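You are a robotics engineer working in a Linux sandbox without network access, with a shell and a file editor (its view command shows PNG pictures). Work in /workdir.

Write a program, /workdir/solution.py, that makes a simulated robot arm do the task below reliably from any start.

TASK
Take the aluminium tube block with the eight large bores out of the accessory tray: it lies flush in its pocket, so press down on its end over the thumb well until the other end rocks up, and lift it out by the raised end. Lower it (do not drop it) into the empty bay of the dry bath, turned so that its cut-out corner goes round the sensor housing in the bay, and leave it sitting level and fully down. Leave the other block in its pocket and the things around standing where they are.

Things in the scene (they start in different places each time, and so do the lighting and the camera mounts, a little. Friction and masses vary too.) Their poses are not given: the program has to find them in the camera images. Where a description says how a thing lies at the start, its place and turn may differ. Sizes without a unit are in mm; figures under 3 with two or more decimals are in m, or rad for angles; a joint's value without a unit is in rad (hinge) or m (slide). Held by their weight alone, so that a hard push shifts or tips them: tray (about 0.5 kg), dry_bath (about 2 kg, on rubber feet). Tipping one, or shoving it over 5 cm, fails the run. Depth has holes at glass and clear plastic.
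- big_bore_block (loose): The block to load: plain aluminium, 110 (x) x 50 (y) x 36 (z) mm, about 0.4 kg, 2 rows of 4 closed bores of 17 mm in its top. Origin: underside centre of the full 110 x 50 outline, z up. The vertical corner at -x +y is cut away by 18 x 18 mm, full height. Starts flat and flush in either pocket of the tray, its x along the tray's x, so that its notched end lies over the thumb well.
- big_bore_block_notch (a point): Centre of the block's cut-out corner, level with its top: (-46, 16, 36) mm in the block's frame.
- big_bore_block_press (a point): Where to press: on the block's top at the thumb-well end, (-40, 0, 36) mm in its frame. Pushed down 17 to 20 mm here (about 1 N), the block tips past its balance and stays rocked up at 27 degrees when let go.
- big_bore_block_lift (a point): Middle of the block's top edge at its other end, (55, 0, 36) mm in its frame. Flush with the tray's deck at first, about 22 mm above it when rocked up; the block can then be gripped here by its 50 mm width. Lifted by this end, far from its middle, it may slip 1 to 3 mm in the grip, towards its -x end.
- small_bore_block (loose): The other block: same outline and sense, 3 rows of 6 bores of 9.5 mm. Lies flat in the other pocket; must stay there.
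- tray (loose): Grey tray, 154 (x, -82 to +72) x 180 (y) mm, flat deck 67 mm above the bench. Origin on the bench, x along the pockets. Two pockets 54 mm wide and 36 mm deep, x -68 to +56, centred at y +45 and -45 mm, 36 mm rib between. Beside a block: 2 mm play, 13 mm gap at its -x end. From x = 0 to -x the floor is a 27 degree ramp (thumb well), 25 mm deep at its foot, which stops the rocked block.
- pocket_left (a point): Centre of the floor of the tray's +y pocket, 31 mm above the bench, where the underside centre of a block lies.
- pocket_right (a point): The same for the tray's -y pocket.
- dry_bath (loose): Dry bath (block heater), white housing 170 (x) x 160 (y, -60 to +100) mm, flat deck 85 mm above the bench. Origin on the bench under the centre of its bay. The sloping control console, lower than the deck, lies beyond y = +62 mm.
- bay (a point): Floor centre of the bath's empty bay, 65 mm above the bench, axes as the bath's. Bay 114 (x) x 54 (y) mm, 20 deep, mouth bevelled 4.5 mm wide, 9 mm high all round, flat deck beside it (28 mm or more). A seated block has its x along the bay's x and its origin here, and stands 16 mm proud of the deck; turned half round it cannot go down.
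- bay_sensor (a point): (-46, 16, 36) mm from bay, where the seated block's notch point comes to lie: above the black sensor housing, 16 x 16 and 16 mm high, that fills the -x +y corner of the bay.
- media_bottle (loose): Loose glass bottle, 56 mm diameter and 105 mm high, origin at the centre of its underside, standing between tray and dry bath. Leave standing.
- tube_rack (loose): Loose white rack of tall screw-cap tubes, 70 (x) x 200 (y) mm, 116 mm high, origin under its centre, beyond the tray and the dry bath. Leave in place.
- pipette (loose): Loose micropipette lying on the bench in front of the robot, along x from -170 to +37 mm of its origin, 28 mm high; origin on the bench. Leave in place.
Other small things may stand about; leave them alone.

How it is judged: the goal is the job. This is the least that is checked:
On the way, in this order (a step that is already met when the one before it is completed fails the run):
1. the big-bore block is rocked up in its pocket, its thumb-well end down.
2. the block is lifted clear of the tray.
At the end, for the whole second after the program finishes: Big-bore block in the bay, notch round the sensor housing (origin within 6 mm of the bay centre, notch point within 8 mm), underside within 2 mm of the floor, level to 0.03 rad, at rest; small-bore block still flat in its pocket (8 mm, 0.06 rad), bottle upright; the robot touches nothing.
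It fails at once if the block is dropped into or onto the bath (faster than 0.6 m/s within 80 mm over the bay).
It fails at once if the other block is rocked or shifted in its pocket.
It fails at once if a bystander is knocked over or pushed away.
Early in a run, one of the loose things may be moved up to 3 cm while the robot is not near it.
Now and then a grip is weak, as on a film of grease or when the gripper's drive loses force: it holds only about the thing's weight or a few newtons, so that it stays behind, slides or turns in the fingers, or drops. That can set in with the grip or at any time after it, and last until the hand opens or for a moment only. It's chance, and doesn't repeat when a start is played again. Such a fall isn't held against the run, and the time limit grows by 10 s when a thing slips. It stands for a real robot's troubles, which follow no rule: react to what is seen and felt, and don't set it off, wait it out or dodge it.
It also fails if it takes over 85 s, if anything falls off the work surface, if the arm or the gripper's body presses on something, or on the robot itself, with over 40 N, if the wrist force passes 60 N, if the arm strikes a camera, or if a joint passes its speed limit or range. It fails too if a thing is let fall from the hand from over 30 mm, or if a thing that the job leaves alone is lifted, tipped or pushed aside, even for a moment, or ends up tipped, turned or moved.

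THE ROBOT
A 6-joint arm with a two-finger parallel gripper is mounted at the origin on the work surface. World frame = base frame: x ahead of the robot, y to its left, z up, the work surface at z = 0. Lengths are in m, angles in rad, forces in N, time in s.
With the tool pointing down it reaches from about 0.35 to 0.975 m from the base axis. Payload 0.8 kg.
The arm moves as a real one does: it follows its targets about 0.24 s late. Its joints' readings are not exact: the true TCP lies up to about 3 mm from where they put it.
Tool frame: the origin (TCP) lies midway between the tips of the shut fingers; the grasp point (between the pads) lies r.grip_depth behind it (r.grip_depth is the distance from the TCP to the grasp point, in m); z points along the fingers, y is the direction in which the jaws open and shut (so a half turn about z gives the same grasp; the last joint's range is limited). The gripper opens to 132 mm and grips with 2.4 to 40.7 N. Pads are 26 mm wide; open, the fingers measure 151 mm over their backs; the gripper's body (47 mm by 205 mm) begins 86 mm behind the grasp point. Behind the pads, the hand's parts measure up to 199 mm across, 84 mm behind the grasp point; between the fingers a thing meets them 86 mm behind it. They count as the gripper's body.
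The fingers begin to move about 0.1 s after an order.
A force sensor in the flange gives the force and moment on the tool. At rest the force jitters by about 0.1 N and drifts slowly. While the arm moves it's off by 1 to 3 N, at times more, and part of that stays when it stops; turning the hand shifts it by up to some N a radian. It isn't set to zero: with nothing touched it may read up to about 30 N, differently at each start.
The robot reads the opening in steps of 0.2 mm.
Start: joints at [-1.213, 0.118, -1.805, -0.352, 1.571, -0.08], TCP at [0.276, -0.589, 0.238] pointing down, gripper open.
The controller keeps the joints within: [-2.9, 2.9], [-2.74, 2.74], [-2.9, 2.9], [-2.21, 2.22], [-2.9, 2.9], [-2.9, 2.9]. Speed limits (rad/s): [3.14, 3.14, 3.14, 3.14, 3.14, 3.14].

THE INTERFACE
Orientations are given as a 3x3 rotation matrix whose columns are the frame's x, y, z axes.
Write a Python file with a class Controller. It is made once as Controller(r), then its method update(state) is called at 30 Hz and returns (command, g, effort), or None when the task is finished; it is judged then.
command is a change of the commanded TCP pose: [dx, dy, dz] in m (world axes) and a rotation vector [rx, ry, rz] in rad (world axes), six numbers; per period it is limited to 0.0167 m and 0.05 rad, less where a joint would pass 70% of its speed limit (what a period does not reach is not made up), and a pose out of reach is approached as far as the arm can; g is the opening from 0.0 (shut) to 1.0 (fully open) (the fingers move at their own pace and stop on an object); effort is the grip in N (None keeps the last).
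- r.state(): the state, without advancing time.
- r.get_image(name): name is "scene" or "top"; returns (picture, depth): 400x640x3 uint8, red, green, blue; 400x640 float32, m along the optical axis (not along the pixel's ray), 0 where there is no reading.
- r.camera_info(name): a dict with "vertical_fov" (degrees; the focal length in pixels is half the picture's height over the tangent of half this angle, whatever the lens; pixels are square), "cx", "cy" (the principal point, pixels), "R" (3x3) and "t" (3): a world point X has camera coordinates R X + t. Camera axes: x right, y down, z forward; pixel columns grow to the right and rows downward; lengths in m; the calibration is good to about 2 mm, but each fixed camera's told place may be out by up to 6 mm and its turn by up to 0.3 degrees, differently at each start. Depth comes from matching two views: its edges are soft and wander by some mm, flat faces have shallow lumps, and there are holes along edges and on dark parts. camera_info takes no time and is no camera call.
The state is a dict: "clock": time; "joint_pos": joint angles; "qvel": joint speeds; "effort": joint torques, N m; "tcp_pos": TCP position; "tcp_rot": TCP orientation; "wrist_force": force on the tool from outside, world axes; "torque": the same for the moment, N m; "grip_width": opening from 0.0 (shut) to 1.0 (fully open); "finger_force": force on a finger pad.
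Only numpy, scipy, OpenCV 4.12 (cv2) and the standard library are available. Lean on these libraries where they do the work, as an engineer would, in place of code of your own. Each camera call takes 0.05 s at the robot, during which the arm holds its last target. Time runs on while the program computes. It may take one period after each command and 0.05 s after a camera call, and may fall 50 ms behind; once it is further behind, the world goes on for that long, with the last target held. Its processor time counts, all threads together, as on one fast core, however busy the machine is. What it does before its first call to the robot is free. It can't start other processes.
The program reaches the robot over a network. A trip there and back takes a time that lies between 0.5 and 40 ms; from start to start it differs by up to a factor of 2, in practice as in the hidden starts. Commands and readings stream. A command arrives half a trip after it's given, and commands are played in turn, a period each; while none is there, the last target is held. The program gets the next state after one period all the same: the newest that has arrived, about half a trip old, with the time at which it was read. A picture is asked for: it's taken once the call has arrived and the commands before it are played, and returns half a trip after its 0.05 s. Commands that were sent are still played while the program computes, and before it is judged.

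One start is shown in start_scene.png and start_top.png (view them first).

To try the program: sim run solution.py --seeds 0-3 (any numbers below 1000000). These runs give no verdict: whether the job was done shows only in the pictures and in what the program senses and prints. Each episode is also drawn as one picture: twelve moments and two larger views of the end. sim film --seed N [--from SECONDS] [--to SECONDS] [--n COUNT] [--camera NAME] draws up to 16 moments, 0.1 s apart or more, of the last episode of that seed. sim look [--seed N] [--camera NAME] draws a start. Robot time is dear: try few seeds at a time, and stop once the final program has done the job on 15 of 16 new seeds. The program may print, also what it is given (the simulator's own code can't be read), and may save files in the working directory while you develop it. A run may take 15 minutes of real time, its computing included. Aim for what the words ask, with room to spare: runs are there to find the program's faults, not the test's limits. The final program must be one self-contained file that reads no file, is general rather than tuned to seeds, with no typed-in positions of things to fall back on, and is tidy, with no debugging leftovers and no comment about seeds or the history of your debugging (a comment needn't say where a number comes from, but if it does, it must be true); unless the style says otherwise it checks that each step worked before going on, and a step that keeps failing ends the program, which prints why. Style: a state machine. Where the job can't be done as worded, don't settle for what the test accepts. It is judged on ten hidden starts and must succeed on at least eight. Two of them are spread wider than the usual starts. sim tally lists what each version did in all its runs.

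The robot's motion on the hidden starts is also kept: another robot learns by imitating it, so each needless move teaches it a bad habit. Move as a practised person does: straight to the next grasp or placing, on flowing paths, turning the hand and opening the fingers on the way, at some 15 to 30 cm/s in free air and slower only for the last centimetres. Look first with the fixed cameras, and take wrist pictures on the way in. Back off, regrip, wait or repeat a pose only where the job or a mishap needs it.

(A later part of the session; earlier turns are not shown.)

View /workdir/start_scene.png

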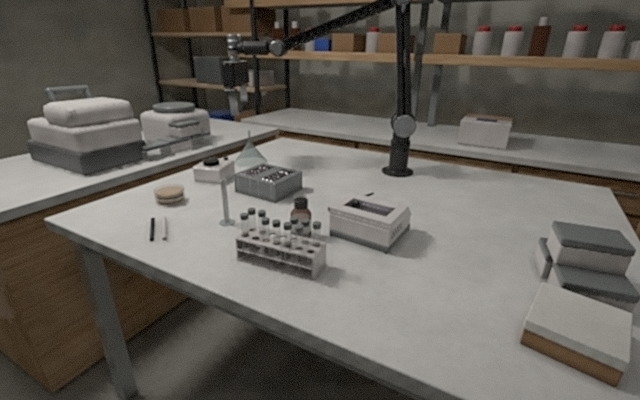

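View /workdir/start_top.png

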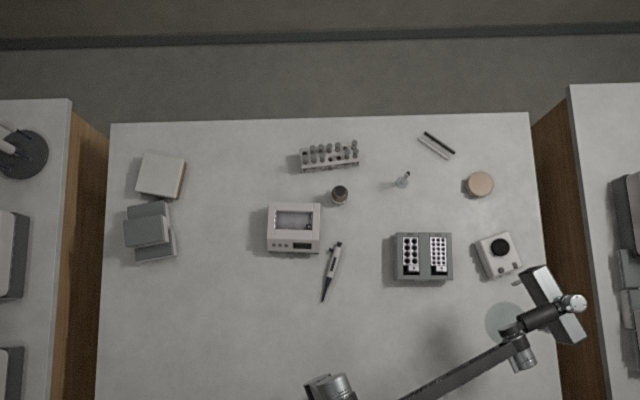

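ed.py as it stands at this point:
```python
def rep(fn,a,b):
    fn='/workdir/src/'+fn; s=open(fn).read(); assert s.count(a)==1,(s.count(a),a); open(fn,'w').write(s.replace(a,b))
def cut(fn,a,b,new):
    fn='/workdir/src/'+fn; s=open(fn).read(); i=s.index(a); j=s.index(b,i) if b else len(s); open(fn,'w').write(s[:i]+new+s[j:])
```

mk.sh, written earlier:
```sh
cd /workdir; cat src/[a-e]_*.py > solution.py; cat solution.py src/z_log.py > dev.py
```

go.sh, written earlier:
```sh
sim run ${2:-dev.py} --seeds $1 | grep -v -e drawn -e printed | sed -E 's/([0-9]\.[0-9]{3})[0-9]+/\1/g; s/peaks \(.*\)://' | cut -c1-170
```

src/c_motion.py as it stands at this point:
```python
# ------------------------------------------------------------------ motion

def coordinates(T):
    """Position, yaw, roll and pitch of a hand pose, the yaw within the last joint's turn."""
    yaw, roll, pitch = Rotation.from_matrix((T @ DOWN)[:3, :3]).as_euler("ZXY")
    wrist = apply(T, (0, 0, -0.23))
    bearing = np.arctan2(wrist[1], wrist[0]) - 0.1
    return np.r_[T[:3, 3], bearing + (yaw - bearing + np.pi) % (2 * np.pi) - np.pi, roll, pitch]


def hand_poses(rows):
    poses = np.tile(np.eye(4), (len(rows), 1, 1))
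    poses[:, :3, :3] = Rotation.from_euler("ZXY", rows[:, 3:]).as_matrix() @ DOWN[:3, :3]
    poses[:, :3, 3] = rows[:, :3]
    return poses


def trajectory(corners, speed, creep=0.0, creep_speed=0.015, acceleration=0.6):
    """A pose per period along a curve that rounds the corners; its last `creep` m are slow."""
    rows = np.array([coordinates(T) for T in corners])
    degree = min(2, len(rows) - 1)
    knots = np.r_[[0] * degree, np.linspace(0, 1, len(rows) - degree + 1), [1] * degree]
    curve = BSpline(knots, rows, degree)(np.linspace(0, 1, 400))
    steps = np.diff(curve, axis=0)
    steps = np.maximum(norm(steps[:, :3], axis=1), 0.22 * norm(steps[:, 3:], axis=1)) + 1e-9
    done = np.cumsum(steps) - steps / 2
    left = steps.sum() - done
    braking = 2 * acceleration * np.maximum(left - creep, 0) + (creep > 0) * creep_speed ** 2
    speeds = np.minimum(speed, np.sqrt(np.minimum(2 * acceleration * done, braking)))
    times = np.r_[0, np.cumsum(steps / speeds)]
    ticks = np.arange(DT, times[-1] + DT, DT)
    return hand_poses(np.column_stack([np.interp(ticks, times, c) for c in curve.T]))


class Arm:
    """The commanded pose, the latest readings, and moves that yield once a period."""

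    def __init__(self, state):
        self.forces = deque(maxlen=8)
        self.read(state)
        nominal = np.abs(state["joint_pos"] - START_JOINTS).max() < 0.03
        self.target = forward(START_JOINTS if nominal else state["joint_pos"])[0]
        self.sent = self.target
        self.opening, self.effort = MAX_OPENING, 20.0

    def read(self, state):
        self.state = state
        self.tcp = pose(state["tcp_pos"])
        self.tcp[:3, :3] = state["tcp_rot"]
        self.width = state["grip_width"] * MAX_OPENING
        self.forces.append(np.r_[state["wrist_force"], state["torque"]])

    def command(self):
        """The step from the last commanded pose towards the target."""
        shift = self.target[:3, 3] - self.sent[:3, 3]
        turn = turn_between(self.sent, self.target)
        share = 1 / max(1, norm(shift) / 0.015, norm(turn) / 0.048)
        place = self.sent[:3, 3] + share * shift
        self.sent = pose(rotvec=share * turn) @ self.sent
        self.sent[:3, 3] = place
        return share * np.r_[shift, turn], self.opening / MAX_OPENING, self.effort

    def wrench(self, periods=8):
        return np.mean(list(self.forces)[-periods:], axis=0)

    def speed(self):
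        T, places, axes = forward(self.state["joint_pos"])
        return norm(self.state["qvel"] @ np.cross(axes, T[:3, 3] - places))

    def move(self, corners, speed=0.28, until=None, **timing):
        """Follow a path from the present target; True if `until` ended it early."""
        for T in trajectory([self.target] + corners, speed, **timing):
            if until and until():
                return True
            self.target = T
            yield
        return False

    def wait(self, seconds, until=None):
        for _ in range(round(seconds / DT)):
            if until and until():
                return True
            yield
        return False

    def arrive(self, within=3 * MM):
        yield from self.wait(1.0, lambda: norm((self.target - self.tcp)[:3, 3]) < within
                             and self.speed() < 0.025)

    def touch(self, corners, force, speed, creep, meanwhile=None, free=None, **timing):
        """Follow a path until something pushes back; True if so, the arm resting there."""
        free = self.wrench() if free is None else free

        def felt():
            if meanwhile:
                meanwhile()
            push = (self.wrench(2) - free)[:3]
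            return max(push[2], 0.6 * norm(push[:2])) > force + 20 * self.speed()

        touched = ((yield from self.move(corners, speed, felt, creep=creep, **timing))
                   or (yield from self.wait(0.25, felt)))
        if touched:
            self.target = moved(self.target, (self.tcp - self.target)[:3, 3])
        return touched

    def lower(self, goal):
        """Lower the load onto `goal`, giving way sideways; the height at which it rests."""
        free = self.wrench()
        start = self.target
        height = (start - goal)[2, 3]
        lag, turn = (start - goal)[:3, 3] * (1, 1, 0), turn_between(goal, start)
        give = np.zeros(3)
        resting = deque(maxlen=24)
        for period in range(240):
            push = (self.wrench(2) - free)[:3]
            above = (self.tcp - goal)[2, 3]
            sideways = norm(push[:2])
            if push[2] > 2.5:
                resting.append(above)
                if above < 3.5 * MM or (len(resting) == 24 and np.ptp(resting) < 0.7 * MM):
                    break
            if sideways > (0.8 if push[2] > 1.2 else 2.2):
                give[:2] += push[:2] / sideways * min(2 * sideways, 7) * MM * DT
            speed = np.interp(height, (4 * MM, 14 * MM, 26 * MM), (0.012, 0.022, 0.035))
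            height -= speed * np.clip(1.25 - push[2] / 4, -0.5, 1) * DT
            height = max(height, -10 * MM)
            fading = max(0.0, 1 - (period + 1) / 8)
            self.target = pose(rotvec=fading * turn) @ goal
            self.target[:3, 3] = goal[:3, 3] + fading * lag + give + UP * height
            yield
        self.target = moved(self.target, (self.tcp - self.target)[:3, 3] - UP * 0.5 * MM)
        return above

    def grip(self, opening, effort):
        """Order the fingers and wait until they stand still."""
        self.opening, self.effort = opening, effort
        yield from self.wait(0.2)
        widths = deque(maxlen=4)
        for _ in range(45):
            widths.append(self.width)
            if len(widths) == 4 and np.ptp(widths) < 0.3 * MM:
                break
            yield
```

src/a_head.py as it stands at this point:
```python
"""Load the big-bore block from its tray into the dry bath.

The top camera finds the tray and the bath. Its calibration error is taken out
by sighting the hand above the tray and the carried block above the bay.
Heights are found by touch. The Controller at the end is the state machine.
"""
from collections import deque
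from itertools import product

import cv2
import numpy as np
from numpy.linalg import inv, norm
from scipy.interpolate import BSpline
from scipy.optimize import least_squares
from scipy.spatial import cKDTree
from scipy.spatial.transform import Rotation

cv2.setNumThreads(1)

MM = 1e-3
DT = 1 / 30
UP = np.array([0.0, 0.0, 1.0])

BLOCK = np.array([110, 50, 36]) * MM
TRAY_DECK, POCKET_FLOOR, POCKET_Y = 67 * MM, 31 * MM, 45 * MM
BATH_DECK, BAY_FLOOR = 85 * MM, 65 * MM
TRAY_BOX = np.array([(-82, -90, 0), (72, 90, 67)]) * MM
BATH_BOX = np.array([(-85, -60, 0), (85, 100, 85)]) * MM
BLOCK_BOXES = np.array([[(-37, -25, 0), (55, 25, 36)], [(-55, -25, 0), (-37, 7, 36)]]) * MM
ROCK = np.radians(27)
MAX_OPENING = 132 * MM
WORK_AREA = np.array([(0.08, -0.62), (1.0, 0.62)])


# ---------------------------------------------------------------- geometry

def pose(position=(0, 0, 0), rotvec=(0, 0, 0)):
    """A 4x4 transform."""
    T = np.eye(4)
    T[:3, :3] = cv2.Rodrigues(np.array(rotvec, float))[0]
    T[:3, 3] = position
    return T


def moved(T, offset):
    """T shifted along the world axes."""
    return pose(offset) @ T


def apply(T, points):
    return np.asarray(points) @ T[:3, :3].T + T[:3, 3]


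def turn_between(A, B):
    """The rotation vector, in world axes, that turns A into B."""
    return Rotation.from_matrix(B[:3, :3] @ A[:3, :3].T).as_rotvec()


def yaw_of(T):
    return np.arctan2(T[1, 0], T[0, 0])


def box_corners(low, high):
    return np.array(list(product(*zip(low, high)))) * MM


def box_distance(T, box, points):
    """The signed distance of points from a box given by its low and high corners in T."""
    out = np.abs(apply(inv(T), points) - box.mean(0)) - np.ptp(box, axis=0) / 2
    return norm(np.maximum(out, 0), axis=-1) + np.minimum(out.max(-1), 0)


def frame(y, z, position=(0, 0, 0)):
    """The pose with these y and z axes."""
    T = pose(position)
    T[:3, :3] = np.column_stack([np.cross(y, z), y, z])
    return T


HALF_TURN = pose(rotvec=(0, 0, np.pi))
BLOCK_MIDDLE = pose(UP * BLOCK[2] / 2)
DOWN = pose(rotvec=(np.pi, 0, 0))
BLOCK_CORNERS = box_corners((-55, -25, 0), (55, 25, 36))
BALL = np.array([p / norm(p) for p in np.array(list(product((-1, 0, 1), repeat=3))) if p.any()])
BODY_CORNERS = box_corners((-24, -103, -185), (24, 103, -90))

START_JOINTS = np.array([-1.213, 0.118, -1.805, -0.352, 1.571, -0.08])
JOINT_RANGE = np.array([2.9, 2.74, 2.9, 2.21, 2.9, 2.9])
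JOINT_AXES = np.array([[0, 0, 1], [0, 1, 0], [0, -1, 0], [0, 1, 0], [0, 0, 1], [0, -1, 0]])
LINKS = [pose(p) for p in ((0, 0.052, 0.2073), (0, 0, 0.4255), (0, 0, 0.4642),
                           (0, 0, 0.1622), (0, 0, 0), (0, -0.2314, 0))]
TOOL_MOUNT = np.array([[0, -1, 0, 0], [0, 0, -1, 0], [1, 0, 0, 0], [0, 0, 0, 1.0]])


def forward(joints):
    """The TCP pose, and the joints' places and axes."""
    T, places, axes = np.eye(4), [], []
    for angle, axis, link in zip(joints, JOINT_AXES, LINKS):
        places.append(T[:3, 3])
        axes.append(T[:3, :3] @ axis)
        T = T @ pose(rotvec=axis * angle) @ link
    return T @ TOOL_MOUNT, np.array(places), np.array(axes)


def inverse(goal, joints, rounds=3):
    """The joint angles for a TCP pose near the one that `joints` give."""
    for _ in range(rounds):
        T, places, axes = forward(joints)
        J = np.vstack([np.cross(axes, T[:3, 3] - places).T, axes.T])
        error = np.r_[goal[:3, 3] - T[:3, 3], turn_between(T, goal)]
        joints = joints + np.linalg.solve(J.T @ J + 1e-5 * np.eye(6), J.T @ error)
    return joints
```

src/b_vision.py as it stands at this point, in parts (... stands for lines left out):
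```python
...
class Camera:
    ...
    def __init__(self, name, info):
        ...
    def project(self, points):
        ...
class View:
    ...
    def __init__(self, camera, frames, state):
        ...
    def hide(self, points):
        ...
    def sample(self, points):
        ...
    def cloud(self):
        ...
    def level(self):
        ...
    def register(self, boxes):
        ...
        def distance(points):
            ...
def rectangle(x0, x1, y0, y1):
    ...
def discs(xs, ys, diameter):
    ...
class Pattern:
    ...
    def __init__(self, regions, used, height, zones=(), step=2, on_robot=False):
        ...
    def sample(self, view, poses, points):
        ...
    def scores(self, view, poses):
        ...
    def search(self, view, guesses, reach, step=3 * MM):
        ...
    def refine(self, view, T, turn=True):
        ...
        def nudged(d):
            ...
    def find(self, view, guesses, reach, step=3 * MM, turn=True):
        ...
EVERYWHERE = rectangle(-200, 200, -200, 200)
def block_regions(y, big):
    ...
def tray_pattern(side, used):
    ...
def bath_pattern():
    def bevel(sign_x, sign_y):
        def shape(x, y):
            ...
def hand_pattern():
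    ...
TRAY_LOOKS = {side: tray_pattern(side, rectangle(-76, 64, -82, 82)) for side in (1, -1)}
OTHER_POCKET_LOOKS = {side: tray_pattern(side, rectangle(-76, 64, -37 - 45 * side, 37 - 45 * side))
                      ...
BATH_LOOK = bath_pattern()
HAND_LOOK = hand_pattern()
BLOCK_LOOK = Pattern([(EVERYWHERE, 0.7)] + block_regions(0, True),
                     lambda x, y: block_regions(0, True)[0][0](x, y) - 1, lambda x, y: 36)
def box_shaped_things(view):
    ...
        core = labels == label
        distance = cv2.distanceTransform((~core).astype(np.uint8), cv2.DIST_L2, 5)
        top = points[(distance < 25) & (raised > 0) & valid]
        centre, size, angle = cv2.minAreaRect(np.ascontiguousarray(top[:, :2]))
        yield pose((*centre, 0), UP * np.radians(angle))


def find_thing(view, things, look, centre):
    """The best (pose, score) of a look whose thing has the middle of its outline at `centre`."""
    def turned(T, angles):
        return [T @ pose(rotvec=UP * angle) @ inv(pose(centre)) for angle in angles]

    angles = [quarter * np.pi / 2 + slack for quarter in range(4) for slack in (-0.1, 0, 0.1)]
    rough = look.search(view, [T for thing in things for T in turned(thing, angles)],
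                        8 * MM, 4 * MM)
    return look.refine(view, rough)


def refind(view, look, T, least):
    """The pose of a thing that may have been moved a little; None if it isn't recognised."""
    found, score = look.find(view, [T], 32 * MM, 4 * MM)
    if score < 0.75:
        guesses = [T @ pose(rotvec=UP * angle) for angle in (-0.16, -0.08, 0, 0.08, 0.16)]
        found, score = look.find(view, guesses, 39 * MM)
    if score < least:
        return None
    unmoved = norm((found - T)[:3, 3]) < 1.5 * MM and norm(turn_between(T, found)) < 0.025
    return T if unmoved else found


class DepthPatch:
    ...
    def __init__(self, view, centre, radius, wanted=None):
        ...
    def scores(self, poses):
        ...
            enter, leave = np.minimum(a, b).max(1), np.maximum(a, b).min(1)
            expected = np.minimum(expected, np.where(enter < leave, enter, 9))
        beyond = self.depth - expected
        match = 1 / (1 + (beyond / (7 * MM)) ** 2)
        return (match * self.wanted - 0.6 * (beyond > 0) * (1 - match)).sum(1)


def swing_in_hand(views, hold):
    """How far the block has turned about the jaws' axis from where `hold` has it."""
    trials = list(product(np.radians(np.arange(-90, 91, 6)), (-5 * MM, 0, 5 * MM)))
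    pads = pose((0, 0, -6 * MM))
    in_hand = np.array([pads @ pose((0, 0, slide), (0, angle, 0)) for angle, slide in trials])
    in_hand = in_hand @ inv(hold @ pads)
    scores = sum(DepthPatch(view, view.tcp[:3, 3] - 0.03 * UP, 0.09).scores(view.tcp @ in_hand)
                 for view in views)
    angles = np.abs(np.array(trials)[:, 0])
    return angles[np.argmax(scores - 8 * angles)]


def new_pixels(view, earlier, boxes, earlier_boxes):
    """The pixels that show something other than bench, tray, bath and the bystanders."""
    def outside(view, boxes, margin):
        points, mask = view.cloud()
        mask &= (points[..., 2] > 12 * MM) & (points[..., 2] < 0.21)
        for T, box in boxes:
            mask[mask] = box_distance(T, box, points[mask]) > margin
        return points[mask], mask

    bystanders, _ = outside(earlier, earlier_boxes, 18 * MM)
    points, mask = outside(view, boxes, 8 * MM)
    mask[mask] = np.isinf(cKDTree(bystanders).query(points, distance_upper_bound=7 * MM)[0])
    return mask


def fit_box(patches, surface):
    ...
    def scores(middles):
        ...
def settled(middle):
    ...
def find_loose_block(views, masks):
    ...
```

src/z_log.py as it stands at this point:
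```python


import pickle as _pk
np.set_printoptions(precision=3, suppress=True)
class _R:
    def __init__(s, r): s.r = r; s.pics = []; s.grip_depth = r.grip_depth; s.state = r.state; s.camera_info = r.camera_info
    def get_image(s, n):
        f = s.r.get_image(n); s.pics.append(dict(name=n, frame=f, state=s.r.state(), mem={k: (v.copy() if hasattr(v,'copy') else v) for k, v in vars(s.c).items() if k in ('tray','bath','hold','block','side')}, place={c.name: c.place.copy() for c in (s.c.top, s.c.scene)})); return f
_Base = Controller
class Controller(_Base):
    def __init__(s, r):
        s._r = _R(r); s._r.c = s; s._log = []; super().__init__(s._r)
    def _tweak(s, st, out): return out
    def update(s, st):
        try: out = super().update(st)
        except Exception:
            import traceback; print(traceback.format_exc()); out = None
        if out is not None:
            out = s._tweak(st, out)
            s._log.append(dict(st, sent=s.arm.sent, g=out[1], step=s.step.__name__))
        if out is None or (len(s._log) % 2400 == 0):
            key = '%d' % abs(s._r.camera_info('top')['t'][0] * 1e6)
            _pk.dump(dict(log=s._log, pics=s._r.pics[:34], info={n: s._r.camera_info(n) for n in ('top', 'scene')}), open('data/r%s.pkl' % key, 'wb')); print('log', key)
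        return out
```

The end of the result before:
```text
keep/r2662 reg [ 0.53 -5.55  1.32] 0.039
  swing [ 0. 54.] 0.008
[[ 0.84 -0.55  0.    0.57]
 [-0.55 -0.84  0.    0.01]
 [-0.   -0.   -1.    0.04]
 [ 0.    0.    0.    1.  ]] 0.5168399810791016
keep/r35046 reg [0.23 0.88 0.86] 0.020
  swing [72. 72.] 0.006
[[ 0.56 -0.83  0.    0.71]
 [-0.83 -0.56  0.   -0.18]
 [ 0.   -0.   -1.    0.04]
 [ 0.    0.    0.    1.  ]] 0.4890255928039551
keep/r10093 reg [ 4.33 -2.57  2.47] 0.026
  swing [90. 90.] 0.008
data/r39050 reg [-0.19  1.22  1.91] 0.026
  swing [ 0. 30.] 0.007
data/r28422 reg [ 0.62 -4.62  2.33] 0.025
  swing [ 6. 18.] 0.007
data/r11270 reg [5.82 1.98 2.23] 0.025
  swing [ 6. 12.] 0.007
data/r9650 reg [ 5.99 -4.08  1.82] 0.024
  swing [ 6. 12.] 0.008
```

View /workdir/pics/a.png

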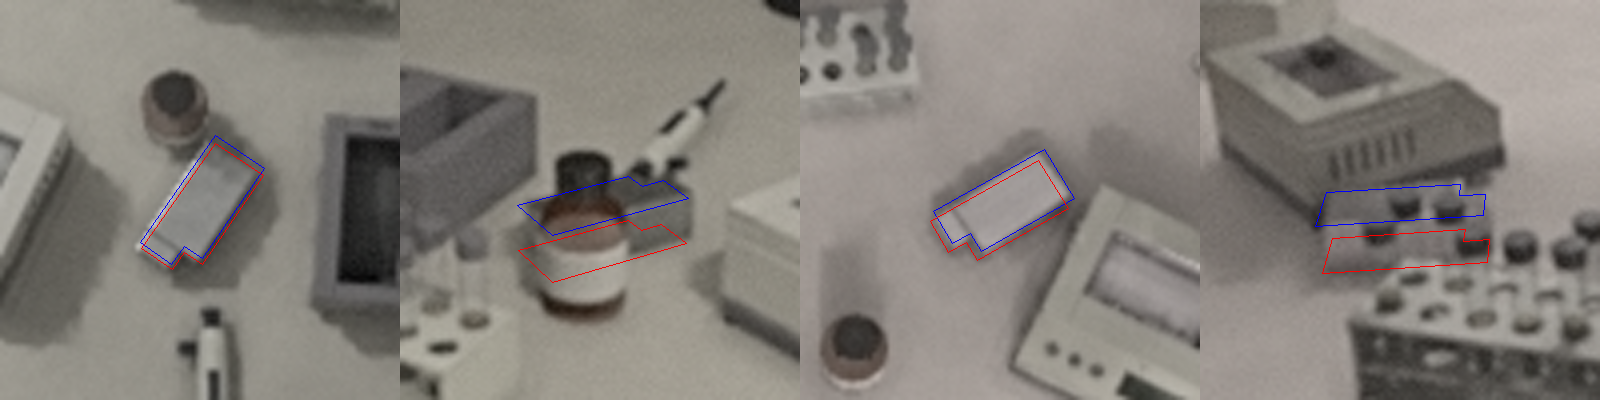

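```bash
cd /workdir; python3 - <<'E'
from ed import *
f='c_motion.py'
cut(f,"def coordinates","def hand_poses",'''def bearing(point):
    return np.arctan2(point[1], point[0])


def coordinates(T):
    """Position, yaw, roll and pitch of a hand pose, the yaw within the last joint's turn."""
    yaw, roll, pitch = Rotation.from_matrix((T @ DOWN)[:3, :3]).as_euler("ZXY")
    middle = bearing(apply(T, (0, 0, -0.23))) - 0.1
    return np.r_[T[:3, 3], middle + (yaw - middle + np.pi) % (2 * np.pi) - np.pi, roll, pitch]


def reachable(T, margin=0.25):
    """Whether the arm can hold this hand pose inside its joint range and above the things."""
    base = bearing(apply(T, (0, 0, -0.23))) - 0.1
    joints = inverse(T, np.array([base, 0.2, -1.9, -0.5, 1.57, base - coordinates(T)[3]]))
    found, places, _ = forward(joints)
    return (norm((found - T)[:3, 3]) < MM and np.all(np.abs(joints) < JOINT_RANGE - margin)
            and -2.6 < joints[2] < -0.6 and 0.45 < joints[4] < 2.7 and places[3, 2] > 0.15)


def at_height(T, z):
    return moved(T, UP * (z - T[2, 3]))


def crossing(start, goal, height):
    """The corners of a path up from `start`, across at `height`, and down to `goal`."""
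    corners = [at_height(start, height), at_height(goal, height), goal]
    middle = (coordinates(corners[0]) + coordinates(corners[1])) / 2
    if norm(middle[:2]) < 0.37:
        middle[:2] *= 0.43 / norm(middle[:2])
        corners.insert(1, hand_poses(middle[None])[0])
    return corners[1:] if start[2, 3] > height - 0.01 else corners


''')
rep('a_head.py',"def inverse(goal, joints, rounds=3)","def inverse(goal, joints)")
rep('a_head.py',"range(rounds)","range(7)")
rep(f,"""    steps = np.maximum(norm(steps[:, :3], axis=1), 0.22 * norm(steps[:, 3:], axis=1)) + 1e-9
""","""    last_joint = np.abs(steps[:, 3] - np.diff(bearing(curve.T)))
    steps = np.max([norm(steps[:, :3], axis=1), 0.22 * norm(steps[:, 3:], axis=1),
                    0.19 * last_joint], axis=0) + 1e-9
""")
cut(f,"    def arrive","    def lower",'''    def arrive(self, within=3 * MM, until=None):
        """Wait for the arm to catch up with its target."""
        def there():
            return norm((self.target - self.tcp)[:3, 3]) < within and self.speed() < 0.025

        yield from self.wait(1.0, lambda: there() or (until and until()))

    def stay(self, rise=0.0):
        """Take the target back to where the hand is, so that no force builds up."""
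        self.target = moved(self.target, (self.tcp - self.target)[:3, 3] + UP * rise)

    def bumped(self):
        return norm((self.wrench(2) - self.forces[0])[:3]) > 9

    def touch_down(self, lowest, speed):
        """Go straight down until the load rests on something; True if it did."""
        free = self.wrench()

        def felt():
            return (self.wrench(2) - free)[2] > 2.8

        touched = ((yield from self.move([at_height(self.target, lowest)], speed, felt))
                   or (yield from self.wait(0.3, felt)))
        self.stay()
        return touched

''')
cut(f,"    def lower","    def grip",'''    def lower(self, goal):
        """Lower the load onto `goal`, giving way sideways; the height at which it rests."""
        free = self.wrench()
        offset, turn = (self.target - goal)[:3, 3], turn_between(goal, self.target)
        height, give = offset[2], np.zeros(2)
        resting = deque(maxlen=30)
        for period in range(210):
            push = (self.wrench(2) - free)[:3]
            above = (self.tcp - goal)[2, 3]
            sideways = norm(push[:2])
            if push[2] > 2.5:
                resting.append(above)
                stuck = len(resting) if np.ptp(resting) < 0.8 * MM else 0
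                if above < 3.5 * MM or stuck == resting.maxlen:
                    break
                if stuck > 12 and above < 16 * MM:
                    self.effort = PIVOT_GRIP  # lets a slanting load level itself on the floor
            elif above < -8 * MM:
                break
            if sideways > (0.8 if push[2] > 1.2 else 2.2):
                give += push[:2] / sideways * min(2 * sideways, 7) * MM * DT
            speed = np.interp(height, (3 * MM, 13 * MM, 26 * MM), (0.013, 0.025, 0.045))
            height = max(height - speed * np.clip(1.25 - push[2] / 4, -0.5, 1) * DT, -10 * MM)
            fading = max(0.0, 1 - (period + 1) / 7)
            self.target = pose(rotvec=fading * turn) @ goal
            self.target[:3, 3] = goal[:3, 3] + np.r_[fading * offset[:2] + give, height]
            yield
        self.stay(-0.5 * MM)
        return above

''')
rep('a_head.py',"MAX_OPENING = 132 * MM\n","""MAX_OPENING = 132 * MM
FIRM_GRIP, PIVOT_GRIP = 40.7, 6.0
FREE_HEIGHT = 0.17  # the empty hand clears the things on the bench
CARRY_HEIGHT = 0.235  # so does the block, even when it hangs by one end
""")
rep('b_vision.py',"def swing_in_hand(views, hold)","def swing_in_hand(view, hold)")
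rep('b_vision.py',"""sum(DepthPatch(view, view.tcp[:3, 3] - 0.03 * UP, 0.09).scores(view.tcp @ in_hand)
                 for view in views)""","DepthPatch(view, view.tcp[:3, 3] - 0.03 * UP, 0.09).scores(view.tcp @ in_hand)")
E
git init -q . 2>/dev/null; rm -rf .git; mv src/d_task.py keep/old_task.py
cat > src/d_plan.py <<'E'
# --------------------------------------------------- planning after a mishap

class Terrain:
    """A height map of everything but the block, from (top view, boxes to leave out) pairs."""

    CELL = 4 * MM

    def __init__(self, sightings, tray, bath):
        x, y = (np.arange(low, high, self.CELL) for low, high in WORK_AREA.T)
        self.grid = np.dstack([*np.meshgrid(x, y, indexing="ij"), np.zeros((len(x), len(y)))])
        self.heights = np.zeros(self.grid.shape[:2], np.float32)
        for view, boxes in sightings:
            points, valid = view.cloud()
            holes = ((view.depth == 0) & (view.clear > 0)).astype(np.uint8)
            rays = view.camera.rays[cv2.erode(holes, np.ones((3, 3), np.uint8)) > 0]
            glass = view.camera.place + rays * (0.08 - view.camera.place[2]) / rays[:, 2:]
            points = np.vstack([points[valid & (points[..., 2] > 14 * MM)], glass])
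            points = points[points[:, 2] < 0.2]
            for T, box in boxes:
                points = points[box_distance(T, box, points) > 12 * MM]
            np.maximum.at(self.heights, self.cells(points), points[:, 2])
        raised = (self.heights > 0).astype(np.float32)
        self.heights[cv2.blur(raised, (3, 3)) < 0.3] = 0
        for T, box in ((tray, TRAY_BOX), (bath, BATH_BOX)):
            self.heights[box_distance(T, box, self.grid) < 2 * MM] = box[1, 2]
        self.padded = cv2.dilate(self.heights, np.ones((5, 5), np.uint8))

    def cells(self, points):
        index = np.round((points[:, :2] - WORK_AREA[0]) / self.CELL).astype(int)
        return tuple(np.clip(index, 0, np.array(self.heights.shape) - 1).T)

    def room(self, hand, opening):
        """0 if the open hand doesn't fit at this pose, 1 if it just does, 2 if easily."""
        points = apply(hand, hand_points(opening))
        cells = self.cells(points)
        return sum(int(np.all(points[:, 2] > heights[cells] + 3 * MM))
                   for heights in (self.heights, self.padded))

    def free_spots(self, near):
        """Open places on the bench, the roomy and near ones first."""
        free = np.pad(self.heights[1:-1, 1:-1] == 0, 1).astype(np.uint8)
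        space = cv2.distanceTransform(free, cv2.DIST_L2, 5)[::10, ::10] * self.CELL
        spots = self.grid[::10, ::10]
        usable = (space > 0.09) & (np.abs(norm(spots, axis=2) - 0.56) < 0.16)
        cost = norm(spots[..., :2] - near[:2], axis=2) - 2 * np.minimum(space, 0.14)
        return spots[usable][np.argsort(cost[usable])]


@lru_cache
def hand_points(opening):
    half = opening / MM / 2
    fingers = product((-13, 0, 13), (-half - 9, -half, half, half + 9), (0, -15, -35, -60))
    body = product((-24, 0, 24), np.linspace(-103, 103, 11), (-90, -135, -185))
    wrist = product((-30, 30), (-30, 30), (-230, -280))
    return np.array([*fingers, *body, *wrist]) * MM


def jaw_width(hold):
    return np.abs(hold[:3, 1]) @ BLOCK


def opening_for(hold):
    return min(round(jaw_width(hold) + 24 * MM, 3), MAX_OPENING)


def holds_on(block):
    """(cost, hold, face) for grasps on a loose block.

    `hold` is the hand's pose in the block's frame. `face` is the block's
    direction that is to point up when it is laid on the bench again, or None
    if this hold can take it into the bay.
    """
    axes = np.eye(3)
    top = np.argmax(np.abs(block[2, :3]))
    up = axes[top] * np.sign(block[2, top])
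    for jaw in set(range(3)) - {top}:
        along = axes[3 - top - jaw]
        shifts = (12, 0, -12, 26, -26) if along[0] else (0,)
        for lean, shift, depth, sense in product((-45, -27, -14, 0, 14, 27, 45), shifts,
                                                 (12, 20, 29, 42), (1, -1)):
            angle = np.radians(lean)
            back = up * np.cos(angle) + along * np.sin(angle)
            tip = up * (BLOCK[top] / 2 + (13 * abs(np.sin(angle)) - depth) * MM) + along * shift * MM
            if depth > 12:
                tip -= along * np.sin(angle) * 10 * MM
            if depth * MM > BLOCK[top] or block[2, :3] @ back < 0.6:
                continue
            hold = BLOCK_MIDDLE @ frame(sense * axes[jaw], -back, tip)
            if depth == 12:
                if up[2] > 0 and jaw == 1:
                    yield (abs(lean - 27) + abs(shift - 12)) / 100, hold, None
                continue
            lever = 10 * norm(tip + back * 11 * MM)
            yield 4 + lever + abs(lean) / 100, hold, up
            turned = along * np.sign(lean)
            if abs(lean) > 20 and turned[2] > up[2]:
                yield 2 + lever - abs(lean) / 100, hold, turned


def bench_pose(terrain, hand, hold, face):
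    """A hand pose that lays the block on free bench with `face` up, or None."""
    lying = inv(frame(hold[:3, 1], face)) @ inv(BLOCK_MIDDLE) @ hold
    for spot in terrain.free_spots(hand[:3, 3])[:12]:
        # With the jaws' axis towards the base, the hand can lean far to either side.
        options = [pose(spot + UP * (np.abs(face) @ BLOCK) / 2, UP * (bearing(spot) + turn)) @ lying
                   for turn in (-np.pi / 2, np.pi / 2)]
        for T in sorted(options, key=lambda T: abs(coordinates(T)[3] - coordinates(hand)[3])):
            if terrain.room(T, opening_for(hold)) == 2 and reachable(T):
                return T
    return None


def plan_regrasp(terrain, block, seat):
    """The best (hold, hand pose on the bench or None for the bay); None if there is no grasp."""
    options = []
    for cost, hold, face in holds_on(block):
        hand = block @ hold
        room = terrain.room(hand, opening_for(hold))
        if room:
            turning = abs(coordinates(hand)[3] - (coordinates(seat @ hold)[3] if face is None else 0))
            options.append((cost + 0.6 * (2 - room) + 0.05 * turning, hold, face))
    for _, hold, face in sorted(options, key=lambda option: option[0]):
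        if not reachable(block @ hold):
            continue
        if face is None:
            if reachable(seat @ hold, 0.1):
                return hold, None
        elif (goal := bench_pose(terrain, block @ hold, hold, face)) is not None:
            return hold, goal
    return None


E
sed -i 's/^from itertools import product/from functools import lru_cache\nfrom itertools import product/; s/^from collections import deque/from collections import Counter, deque/' src/a_head.py
cat > src/e_task.py <<'E'
# ------------------------------------------------------- the state machine

class GiveUp(Exception):
    """The job can't go on; the text says why."""


class Controller:
    """Each state is a generator that yields once a period and returns the next state.

    survey > approach > press > grasp > carry > insert > check_seat

    A mishap leads to inspect_hold (the block may still be in the hand) or to
    find_block, and from there through lay_down, regrasp or turn_over back to carry.
    """

    MAX_VISITS = Counter(survey=3, approach=4, press=4, grasp=4, carry=7, insert=5, check_seat=4,
                         inspect_hold=7, lay_down=3, find_block=10, regrasp=8, turn_over=6)

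    def __init__(self, r):
        self.r = r
        self.arm = Arm(r.state())
        self.top, self.scene = (Camera(name, r.camera_info(name)) for name in ("top", "scene"))
        self.tray = self.bath = None
        self.side = None  # 1 or -1: the tray's pocket that holds the big-bore block
        self.facing = DOWN  # the hand's turn in the tray's frame
        self.z_error = 0.0  # the TCP's read height less its true one, as felt on the block
        self.rock_shift = 0.0  # how far along the pocket the rocked block was felt to lie
        self.hold = None  # the hand's pose in the block's frame
        self.block = self.bench_goal = None
        self.first_views, self.first_boxes, self.latest_sighting = None, None, None
        self.visits = Counter()
        self.step = self.enter(self.survey)

    def enter(self, state):
        name = state.__name__
        self.visits[name] += 1
        if self.visits[name] > self.MAX_VISITS[name]:
            raise GiveUp(f"the step '{name}' was tried {self.MAX_VISITS[name]} times")
        return state()

    def update(self, state):
        self.arm.read(state)
        try:
            while self.step:
                try:
                    next(self.step)
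                    return self.arm.command()
                except StopIteration as end:
                    self.step = end.value and self.enter(end.value)
        except GiveUp as reason:
            self.report(f"giving up: {reason}")
        return None

    # ---- helpers

    def report(self, text):
        print(f"{self.arm.state['clock']:.1f} s: {text}")

    def look(self, camera, count=1):
        frames = [self.r.get_image(camera.name) for _ in range(count)]
        return View(camera, frames, self.r.state())

    def boxes(self):
        return [(self.tray, TRAY_BOX), (self.bath, BATH_BOX)]

    def in_pocket(self, tilt=0.0, shift=0.0):
        """The block's pose in its pocket."""
        return self.tray @ pose((shift, self.side * POCKET_Y, POCKET_FLOOR), (0, -tilt, 0))

    def over_pocket(self, x, height):
        """The hand's pose, x mm along the block's pocket and `height` mm above the deck."""
        return self.tray @ pose((x * MM, self.side * POCKET_Y, TRAY_DECK + height * MM)) @ self.facing

    def raised_end(self):
        """The grasp that just clears the tray's deck now and the bath's deck later."""
        return self.over_pocket(11 + self.rock_shift / MM, 1.5 + self.z_error / MM)

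    def seat(self):
        return self.bath @ pose(UP * BAY_FLOOR)

    def sight_hand(self, view, reach):
        """Shift the top camera so that it sees the hand where the arm has it; the shift."""
        seen, score = HAND_LOOK.find(view, [view.tcp], reach, 2 * MM, turn=False)
        shift = (view.tcp - seen)[:3, 3] * (score > 0.4)
        self.top.place += shift
        return shift

    def update_bath(self, view):
        """Follow the bath if it has been moved."""
        found = refind(view, BATH_LOOK, self.bath, 0.65)
        self.bath = self.bath if found is None else found

    def holding(self):
        return abs(self.arm.width - jaw_width(self.hold)) < 4 * MM

    def firm(self):
        return self.holding() and self.arm.state["finger_force"] > 0.4 * FIRM_GRIP

    def close_on(self, block):
        """Grip the block at the present target and note the hold; True if it is firm."""
        arm = self.arm
        yield from arm.grip(0.0, FIRM_GRIP)
        hold = inv(block @ BLOCK_MIDDLE) @ moved(arm.target, (arm.tcp - arm.target)[:3, 3])
        self.hold = BLOCK_MIDDLE @ hold @ pose((0, -hold[:3, 3] @ hold[:3, 1], 0))
        if self.firm():
            return True
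        self.report(f"no firm grip: {arm.width / MM:.0f} mm, {arm.state['finger_force']:.0f} N")
        yield from self.let_go()
        return False

    def let_go(self):
        yield from self.arm.grip(opening_for(self.hold), FIRM_GRIP)

    # ---- the job

    def survey(self):
        """Find the tray, the pocket with the big-bore block, and the bath."""
        view, side_view = self.look(self.top, 2), self.look(self.scene)
        view.level()
        side_view.level()
        self.sight_hand(view, 18 * MM)
        things = list(box_shaped_things(view))
        if things:
            trays = {side: find_thing(view, things, look, TRAY_BOX)
                     for side, look in TRAY_LOOKS.items()}
            self.side = max(trays, key=lambda side: trays[side][1])
            self.tray, tray_score = trays[self.side]
            self.bath, bath_score = find_thing(view, things, BATH_LOOK, BATH_BOX)
        if not things or tray_score < 0.7 or bath_score < 0.6:
            self.report("the tray or the bath is not recognised")
            yield from self.arm.wait(0.3)
            return self.survey
        side_view.register(self.boxes())
        self.first_views, self.first_boxes = (view, side_view), self.boxes()
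        self.latest_sighting = view, self.boxes()
        to_bay = self.seat() @ inv(self.in_pocket(ROCK))
        if not reachable(to_bay @ self.raised_end(), 0.08) and reachable(
                self.raised_end() @ HALF_TURN, 0.08):
            self.facing = DOWN @ HALF_TURN
        return self.approach

    def approach(self):
        """Bring the shut fingers over the thumb well and sight hand and tray together."""
        arm = self.arm
        arm.opening = 0.0
        yield from arm.move(crossing(arm.target, self.over_pocket(-18, 22), FREE_HEIGHT))
        yield from arm.arrive(4 * MM)
        view = self.look(self.top)
        shift = self.sight_hand(view, 10 * MM)
        self.scene.place += shift
        self.tray, self.bath = moved(self.tray, shift), moved(self.bath, shift)
        tray = refind(view, TRAY_LOOKS[self.side], self.tray, 0.62)
        if tray is None:
            self.report("the tray is not where it was")
            return self.find_block
        distance, self.tray = norm((tray - self.tray)[:3, 3]), tray
        if distance > 6 * MM:
            yield from arm.move([self.over_pocket(-18, 22)])
        return self.press

    def press(self):
        """Stroke the end over the thumb well down, along its arc, until the ramp stops it."""
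        arm = self.arm
        touches = []

        def stopped():
            force, height = arm.state["finger_force"], arm.tcp[2, 3] - TRAY_DECK
            if force > 0.1:
                touches.append(height)
            return force > (0.3 if height < -8 * MM else 7)

        stroke = ((-21, 4), (-38, 0), (-47, -5.5), (-50, -13), (-50, -22))
        felt = ((yield from arm.move([self.over_pocket(*point) for point in stroke], 0.04, stopped,
                                     creep=10 * MM, creep_speed=0.018))
                or (yield from arm.wait(0.4, stopped)))
        arm.stay(2 * MM)
        x, _, z = apply(inv(self.tray), arm.tcp[:3, 3]) - UP * TRAY_DECK
        if not felt or z > -8 * MM:
            self.report("the block did not rock")
            return self.find_block

        # The first touch gives the deck's height, the stop gives the block's sloping top.
        slope_error = z - (x + 21.5 * MM) * np.tan(ROCK)
        self.z_error = touches[0] + 0.3 * MM if abs(touches[0]) < 4 * MM else slope_error + MM
        self.rock_shift = np.clip((self.z_error - slope_error) / np.tan(ROCK), -5 * MM, 5 * MM)
        return self.grasp

    def grasp(self):
        """Grip the raised end across the block's width."""
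        arm = self.arm

        def touched():
            if arm.tcp[2, 3] > TRAY_DECK - 6 * MM:
                arm.opening = 76 * MM
            return arm.width > 0.02 and arm.state["finger_force"] > 1.5

        if arm.tcp[2, 3] < TRAY_DECK:
            corners, speed = [self.over_pocket(-44, 20), self.over_pocket(8, 26), self.raised_end()], 0.15
        else:
            corners, speed = crossing(arm.target, self.raised_end(), FREE_HEIGHT), 0.28
            corners.insert(-1, moved(self.raised_end(), 0.04 * UP))
        if (yield from arm.move(corners, speed, touched, creep=3 * MM)):
            arm.stay(MM)
        view = self.look(self.top)
        self.update_bath(view)
        self.latest_sighting = view, self.boxes()
        block = moved(self.in_pocket(ROCK, self.rock_shift), UP * self.z_error)
        return self.carry if (yield from self.close_on(block)) else self.find_block

    def carry(self):
        """Lift the block and take it over the bay, checking the hold on the way up and down."""
        arm = self.arm
        goal = moved(self.seat() @ self.hold, UP * 40 * MM)
        if not reachable(goal, 0.05):
            self.report("the hand can't turn far enough with this hold")
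            return self.lay_down
        due = [lambda: arm.tcp[2, 3] > 0.17, lambda: norm((arm.tcp - goal)[:2, 3]) < 0.03]

        def trouble():
            if due and due[0]():
                due.pop(0)
                if swing_in_hand(self.look(self.scene), self.hold) > np.radians(27):
                    return True
            return not self.firm() or (not due and arm.bumped())

        corners = crossing(arm.target, goal, CARRY_HEIGHT)
        corners.insert(-1, at_height(goal, 0.18))
        if arm.target[2, 3] < TRAY_DECK + 10 * MM < arm.target[2, 3] + 20 * MM:
            # Draw the low end away from the pocket's end wall.
            corners[0] = moved(corners[0], 12 * MM * self.tray[:3, 0])
        if arm.target[2, 3] < 0.13:
            corners.insert(0, at_height(corners[0], 0.14))
        if (yield from arm.move(corners, until=trouble)):
            return self.inspect_hold
        yield from arm.arrive(4 * MM, lambda: not self.firm() or arm.bumped())
        return self.insert if self.firm() and not arm.bumped() else self.inspect_hold

    def insert(self):
        """Sight the block against the bath, lower it to the bay's floor and let go."""
        arm = self.arm
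        view = self.look(self.top)
        block, score = BLOCK_LOOK.find(view, [view.tcp @ inv(self.hold)], 12 * MM, turn=False)
        if score < 0.6:
            block = view.tcp @ inv(self.hold)
            if swing_in_hand(self.look(self.scene), self.hold) > np.radians(15):
                return self.inspect_hold
        view.hide(apply(block, BLOCK_CORNERS))
        if BATH_LOOK.scores(view, [self.bath])[0] < 0.5:
            self.update_bath(view)
        goal = moved(self.seat() @ inv(block) @ view.tcp, UP * self.z_error)
        above = yield from arm.lower(goal)
        if above < 7 * MM or not self.holding():
            yield from self.let_go()
            return self.check_seat
        self.report(f"the block stopped {above / MM:.0f} mm above the bay's floor")
        arm.effort = FIRM_GRIP
        yield from arm.move([moved(arm.target, UP * (45 * MM - above))], 0.1)
        yield from arm.arrive()
        return self.insert if self.visits["insert"] % 2 and self.firm() else self.lay_down

    def check_seat(self):
        """Draw the hand back and see that the block sits in the bay."""
        arm = self.arm
        away = 0.065 * UP + 0.035 * self.bath[:3, 0]
        yield from arm.move([moved(arm.target, away)])
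        yield from arm.arrive(8 * MM)
        if not self.seated(self.look(self.top, 2)):
            return self.find_block
        self.report("done: the block sits in the bay")
        return None

    def seated(self, view):
        block, score = BLOCK_LOOK.find(view, [self.seat()], 6 * MM)
        points, valid = view.cloud()
        local = apply(inv(self.seat()), points[valid])
        heights = local[(np.abs(local[:, 0]) < 48 * MM) & (np.abs(local[:, 1]) < 18 * MM), 2]
        return (score > 0.6 and norm((block - self.seat())[:2, 3]) < 4.5 * MM
                and norm(turn_between(block, self.seat())) < 0.07
                and len(heights) > 100 and np.median(heights) < BLOCK[2] + 4 * MM)

    # ---- mishaps

    def inspect_hold(self):
        """Stop and see what has become of the hold."""
        arm = self.arm
        if arm.bumped():
            arm.stay(5 * MM)
        elif arm.target[2, 3] < arm.tcp[2, 3]:
            arm.target = at_height(arm.target, arm.tcp[2, 3])
        yield from arm.wait(0.3, lambda: not self.firm())
        if not self.holding():
            self.report("the block has left the hand")
            return self.find_block
        if self.firm() and swing_in_hand(self.look(self.scene), self.hold) < np.radians(15):
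            return self.carry
        self.report("the block slips in the hand")
        return self.lay_down

    def lay_down(self):
        """Stand the block's low end on free bench and let it pivot flat between the fingers."""
        arm = self.arm
        terrain = Terrain([(self.first_views[0], self.first_boxes), self.latest_sighting],
                          self.tray, self.bath)
        block = arm.target @ inv(self.hold)
        ahead = np.cross(block[:3, 1], UP) * np.copysign(1, self.hold[0, 3] - 3 * MM)
        ends = (moved(arm.target, spot + 0.03 * ahead + 0.03 * UP - arm.target[:3, 3])
                for spot in terrain.free_spots(arm.target[:3, 3]))
        end = next((T for T in ends if terrain.room(T, opening_for(self.hold)) == 2
                    and reachable(T, 0.1) and reachable(moved(T, -0.09 * ahead), 0.1)), None)
        if end is None:
            raise GiveUp("there is no free place to lay the block down")

        def lost():
            return not self.holding()

        corners = crossing(arm.target, at_height(moved(end, -0.08 * ahead), 0.125), CARRY_HEIGHT)
        if arm.target[2, 3] < 0.17:
            corners.insert(0, at_height(arm.target, 0.18))
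        if not (yield from arm.move(corners, until=lost)):
            yield from arm.arrive(8 * MM, lost)
        if not lost() and (yield from arm.touch_down(0.018, 0.04)) and not lost():
            drop = arm.tcp[2, 3] - end[2, 3]
            if drop > 5 * MM:
                arm.effort = PIVOT_GRIP
                run = np.interp(drop, (0, 0.03, 0.055), (0, 0.025, 0.085))
                yield from arm.move([moved(arm.target, 0.7 * run * ahead - 0.3 * drop * UP),
                                     moved(arm.target, run * ahead - drop * UP)], 0.06, lost)
                yield from arm.wait(0.3)
            yield from self.let_go()
        return self.find_block

    def find_block(self):
        """Move out of the cameras' way, find the block and choose how to go on."""
        arm = self.arm
        if 0.02 < arm.width < arm.opening - 0.01 or arm.opening == 0 and arm.width > 0.02:
            yield from arm.grip(min(arm.width + 0.02, MAX_OPENING), FIRM_GRIP)
        here = bearing(arm.tcp[:3, 3])
        aside = here + (0.7 if here < -0.45 else -0.7)
        row = coordinates(arm.target)
        yaw = aside + np.clip(row[3] - aside, -2, 2)
        goal = pose((0.4 * np.cos(aside), 0.4 * np.sin(aside), CARRY_HEIGHT), UP * yaw) @ DOWN
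        yield from arm.move([at_height(arm.target, max(z, row[2])) for z in (0.14, 0.2)] + [goal])
        yield from arm.arrive(10 * MM)
        views = self.look(self.top, 3), self.look(self.scene, 2)
        view = views[0]
        tray = refind(view, OTHER_POCKET_LOOKS[self.side], self.tray, 0.7)
        self.tray = self.tray if tray is None else tray
        if self.seated(view):
            self.report("done: the block sits in the bay")
            return None
        self.update_bath(view)

        def match(tilt):
            found, score = BLOCK_LOOK.find(view, [self.in_pocket(tilt)], 6 * MM, turn=False)
            return score if abs((inv(self.in_pocket()) @ found)[1, 3]) < 4 * MM else 0

        flat, rocked = match(0), match(ROCK)
        masks = [new_pixels(now, self.boxes(), first, self.first_boxes)
                 for now, first in zip(views, self.first_views)]
        heights = view.cloud()[0][masks[0]]
        proud = (norm((heights - self.in_pocket()[:3, 3])[:, :2], axis=1) < 0.06) & (
            heights[:, 2] > TRAY_DECK + 27 * MM)
        if max(flat, rocked) > 0.65 and proud.sum() < 30:
            return self.approach if flat > rocked else self.grasp
        self.block = find_loose_block(views, masks)
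        if self.block is None:
            self.report("the block is not to be seen")
            return self.find_block
        self.latest_sighting = view, self.boxes() + [(self.block, BLOCK_CORNERS[[0, -1]])]
        terrain = Terrain([self.latest_sighting], self.tray, self.bath)
        plan = plan_regrasp(terrain, self.block, self.seat())
        if plan is None:
            self.report("there is no room to grip the block where it lies")
            return self.find_block
        self.hold, self.bench_goal = plan
        return self.regrasp

    def regrasp(self):
        """Grip the loose block with the planned hold."""
        arm = self.arm
        arm.opening = opening_for(self.hold)
        block = moved(self.block, UP * self.z_error)
        goal = block @ self.hold
        corners = crossing(arm.target, goal, max(0.21, goal[2, 3] + 0.1))
        corners.insert(-1, moved(goal, 0.07 * UP))

        def touched():
            return arm.tcp[2, 3] < goal[2, 3] + 0.07 and (arm.state["finger_force"] > 2 or arm.bumped())

        stopped = yield from arm.move(corners, until=touched, creep=45 * MM, creep_speed=0.05)
        yield from arm.arrive(2 * MM, touched)
        if stopped or touched():
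            arm.stay(MM)
            if arm.tcp[2, 3] > goal[2, 3] + 6 * MM:
                self.report("a finger met something on the way down")
                return self.find_block
        if not (yield from self.close_on(block)):
            return self.find_block
        return self.carry if self.bench_goal is None else self.turn_over

    def turn_over(self):
        """Lay the block on free bench, where possible a quarter turn nearer to upright."""
        arm = self.arm
        corners = crossing(arm.target, moved(self.bench_goal, 15 * MM * UP), 0.2)
        corners.insert(0, moved(arm.target, 0.07 * UP))
        if not (yield from arm.move(corners, until=lambda: not self.holding())):
            yield from arm.arrive(6 * MM)
            yield from arm.touch_down(self.bench_goal[2, 3] - 8 * MM, 0.025)
            yield from self.let_go()
        return self.find_block
E
python3 - <<'E'
from ed import *
f='b_vision.py'
rep(f,"def new_pixels(view, earlier, boxes, earlier_boxes)","def new_pixels(view, boxes, earlier, earlier_boxes)")
cut(f,"def find_thing","def refind",'''def find_thing(view, things, look, box):
    """The best (pose, score) of a look among the rough poses of its box's middle."""
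    to_origin = pose(-box.mean(0) * (1, 1, 0))
    guesses = [thing @ pose(rotvec=UP * (quarter * np.pi / 2 + slack)) @ to_origin
               for thing in things for quarter in range(4) for slack in (-0.1, 0, 0.1)]
    found, score = look.find(view, guesses, 8 * MM, 4 * MM)
    return found, score


''')
rep(f,"def find_thing(view, things, look, box)","def find_thing(view, things, look, box, reach)")
rep(f,"""    found, score = look.find(view, guesses, 8 * MM, 4 * MM)
    return found, score
""","    return look.find(view, guesses, reach, 4 * MM)\n")
f='e_task.py'
rep(f,"look, TRAY_BOX)","look, TRAY_BOX, reach)");rep(f,"BATH_LOOK, BATH_BOX)","BATH_LOOK, BATH_BOX, reach)")
rep(f,"        if things:\n","        reach = 8 * MM * self.visits[\"survey\"]\n        if things:\n")
f='z_log.py'
rep(f,"    def _tweak(","""    def enter(s, state):
        s._seq = getattr(s, '_seq', []) + ['%s@%.1f' % (state.__name__, s.arm.state['clock'])]
        if state.__name__ == 'regrasp': print('  block', s.block[:3,3], 'up', s.block[2,:3], 'hold', s.hold[:3,3]*1e3, 'jaw', s.hold[:3,1], 'back', -s.hold[:3,2], None if s.bench_goal is None else s.bench_goal[:3,3])
        if state.__name__ == 'grasp': _notes.append('dz %.1f dx %.1f' % (s.z_error*1e3, s.rock_shift*1e3))
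        return super().enter(state)
    def seated(s, view):
        p, v = view.cloud(); l = apply(inv(s.seat()), p[v]); h = l[(np.abs(l[:, 0]) < .048) & (np.abs(l[:, 1]) < .018), 2]
        _notes.append('top %.1f n%d' % (np.median(h)*1e3 if len(h) else 0, len(h))); return super().seated(view)
    def _tweak(""")
rep(f,"print('log', key)","print('log', key, ' '.join(s._seq)); print(' | '.join(_notes))")
rep(f,"_Base = Controller","""_notes = []
_sw = swing_in_hand
def swing_in_hand(v, h):
    a = _sw(v, h); _notes.append('swing %.0f' % np.degrees(a)); return a
_find = Pattern.find
def _f(s, view, g, *a, **k):
    T, sc = _find(s, view, g, *a, **k)
    if len(g) == 1: _notes.append('%s %.1f,%.1f %.2f' % ('hand' if s is HAND_LOOK else 'blk' if s is BLOCK_LOOK else 'bath' if s is BATH_LOOK else 'tray', *((inv(g[0]) @ T)[:2, 3] * 1e3), sc))
    return T, sc
Pattern.find = _f
_lower = Arm.lower
def _l(s, goal):
    a = yield from _lower(s, goal); _notes.append('rest %.1f' % (a*1e3)); return a
Arm.lower = _l
_Base = Controller""")
E
sed -i 's/ | cut -c1-170//' go.sh; sh mk.sh; sh go.sh 11,1
```

```text
seed 11: ran (17.2 s, 0.47 s of it while the program computed)
   {'wrist_N': 5.75, 'joint_speed': 0.44}
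    15.7 s: done: the block sits in the bay
    log 12532 survey@0.0 approach@0.0 press@4.7 grasp@6.5 carry@8.1 inspect_hold@8.9 carry@9.3 insert@12.2 check_seat@14.7
    hand -0.1,5.3 0.79 | hand -6.1,1.3 0.69 | tray 0.5,0.1 0.78 | dz 2.3 dx 2.0 | bath 19.5,18.5 0.95 | swing 30 | swing 6 | swing 6 | swing 6 | blk -1.2,-2.1 0.92 | rest -0.5 | top 24.9 n318 | blk -0.6,-1.5 0.92
seed 1: ran (15.82 s, 0.31 s of it while the program computed)
   {'wrist_N': 8.95, 'joint_speed': 0.23}
    14.3 s: done: the block sits in the bay
    log 23842 survey@0.0 approach@0.0 press@2.7 grasp@4.5 carry@6.0 inspect_hold@6.9 carry@7.3 insert@10.8 check_seat@13.2
    hand -9.9,-0.2 0.85 | hand -2.4,-2.8 0.91 | tray -0.2,0.2 0.89 | dz 1.6 dx 2.6 | bath -7.4,-24.0 0.93 | swing 30 | swing 6 | swing 18 | swing 0 | blk -5.1,3.0 0.84 | rest 0.5 | top 27.7 n318 | blk 0.8,-0.4 0.89
2 run
```

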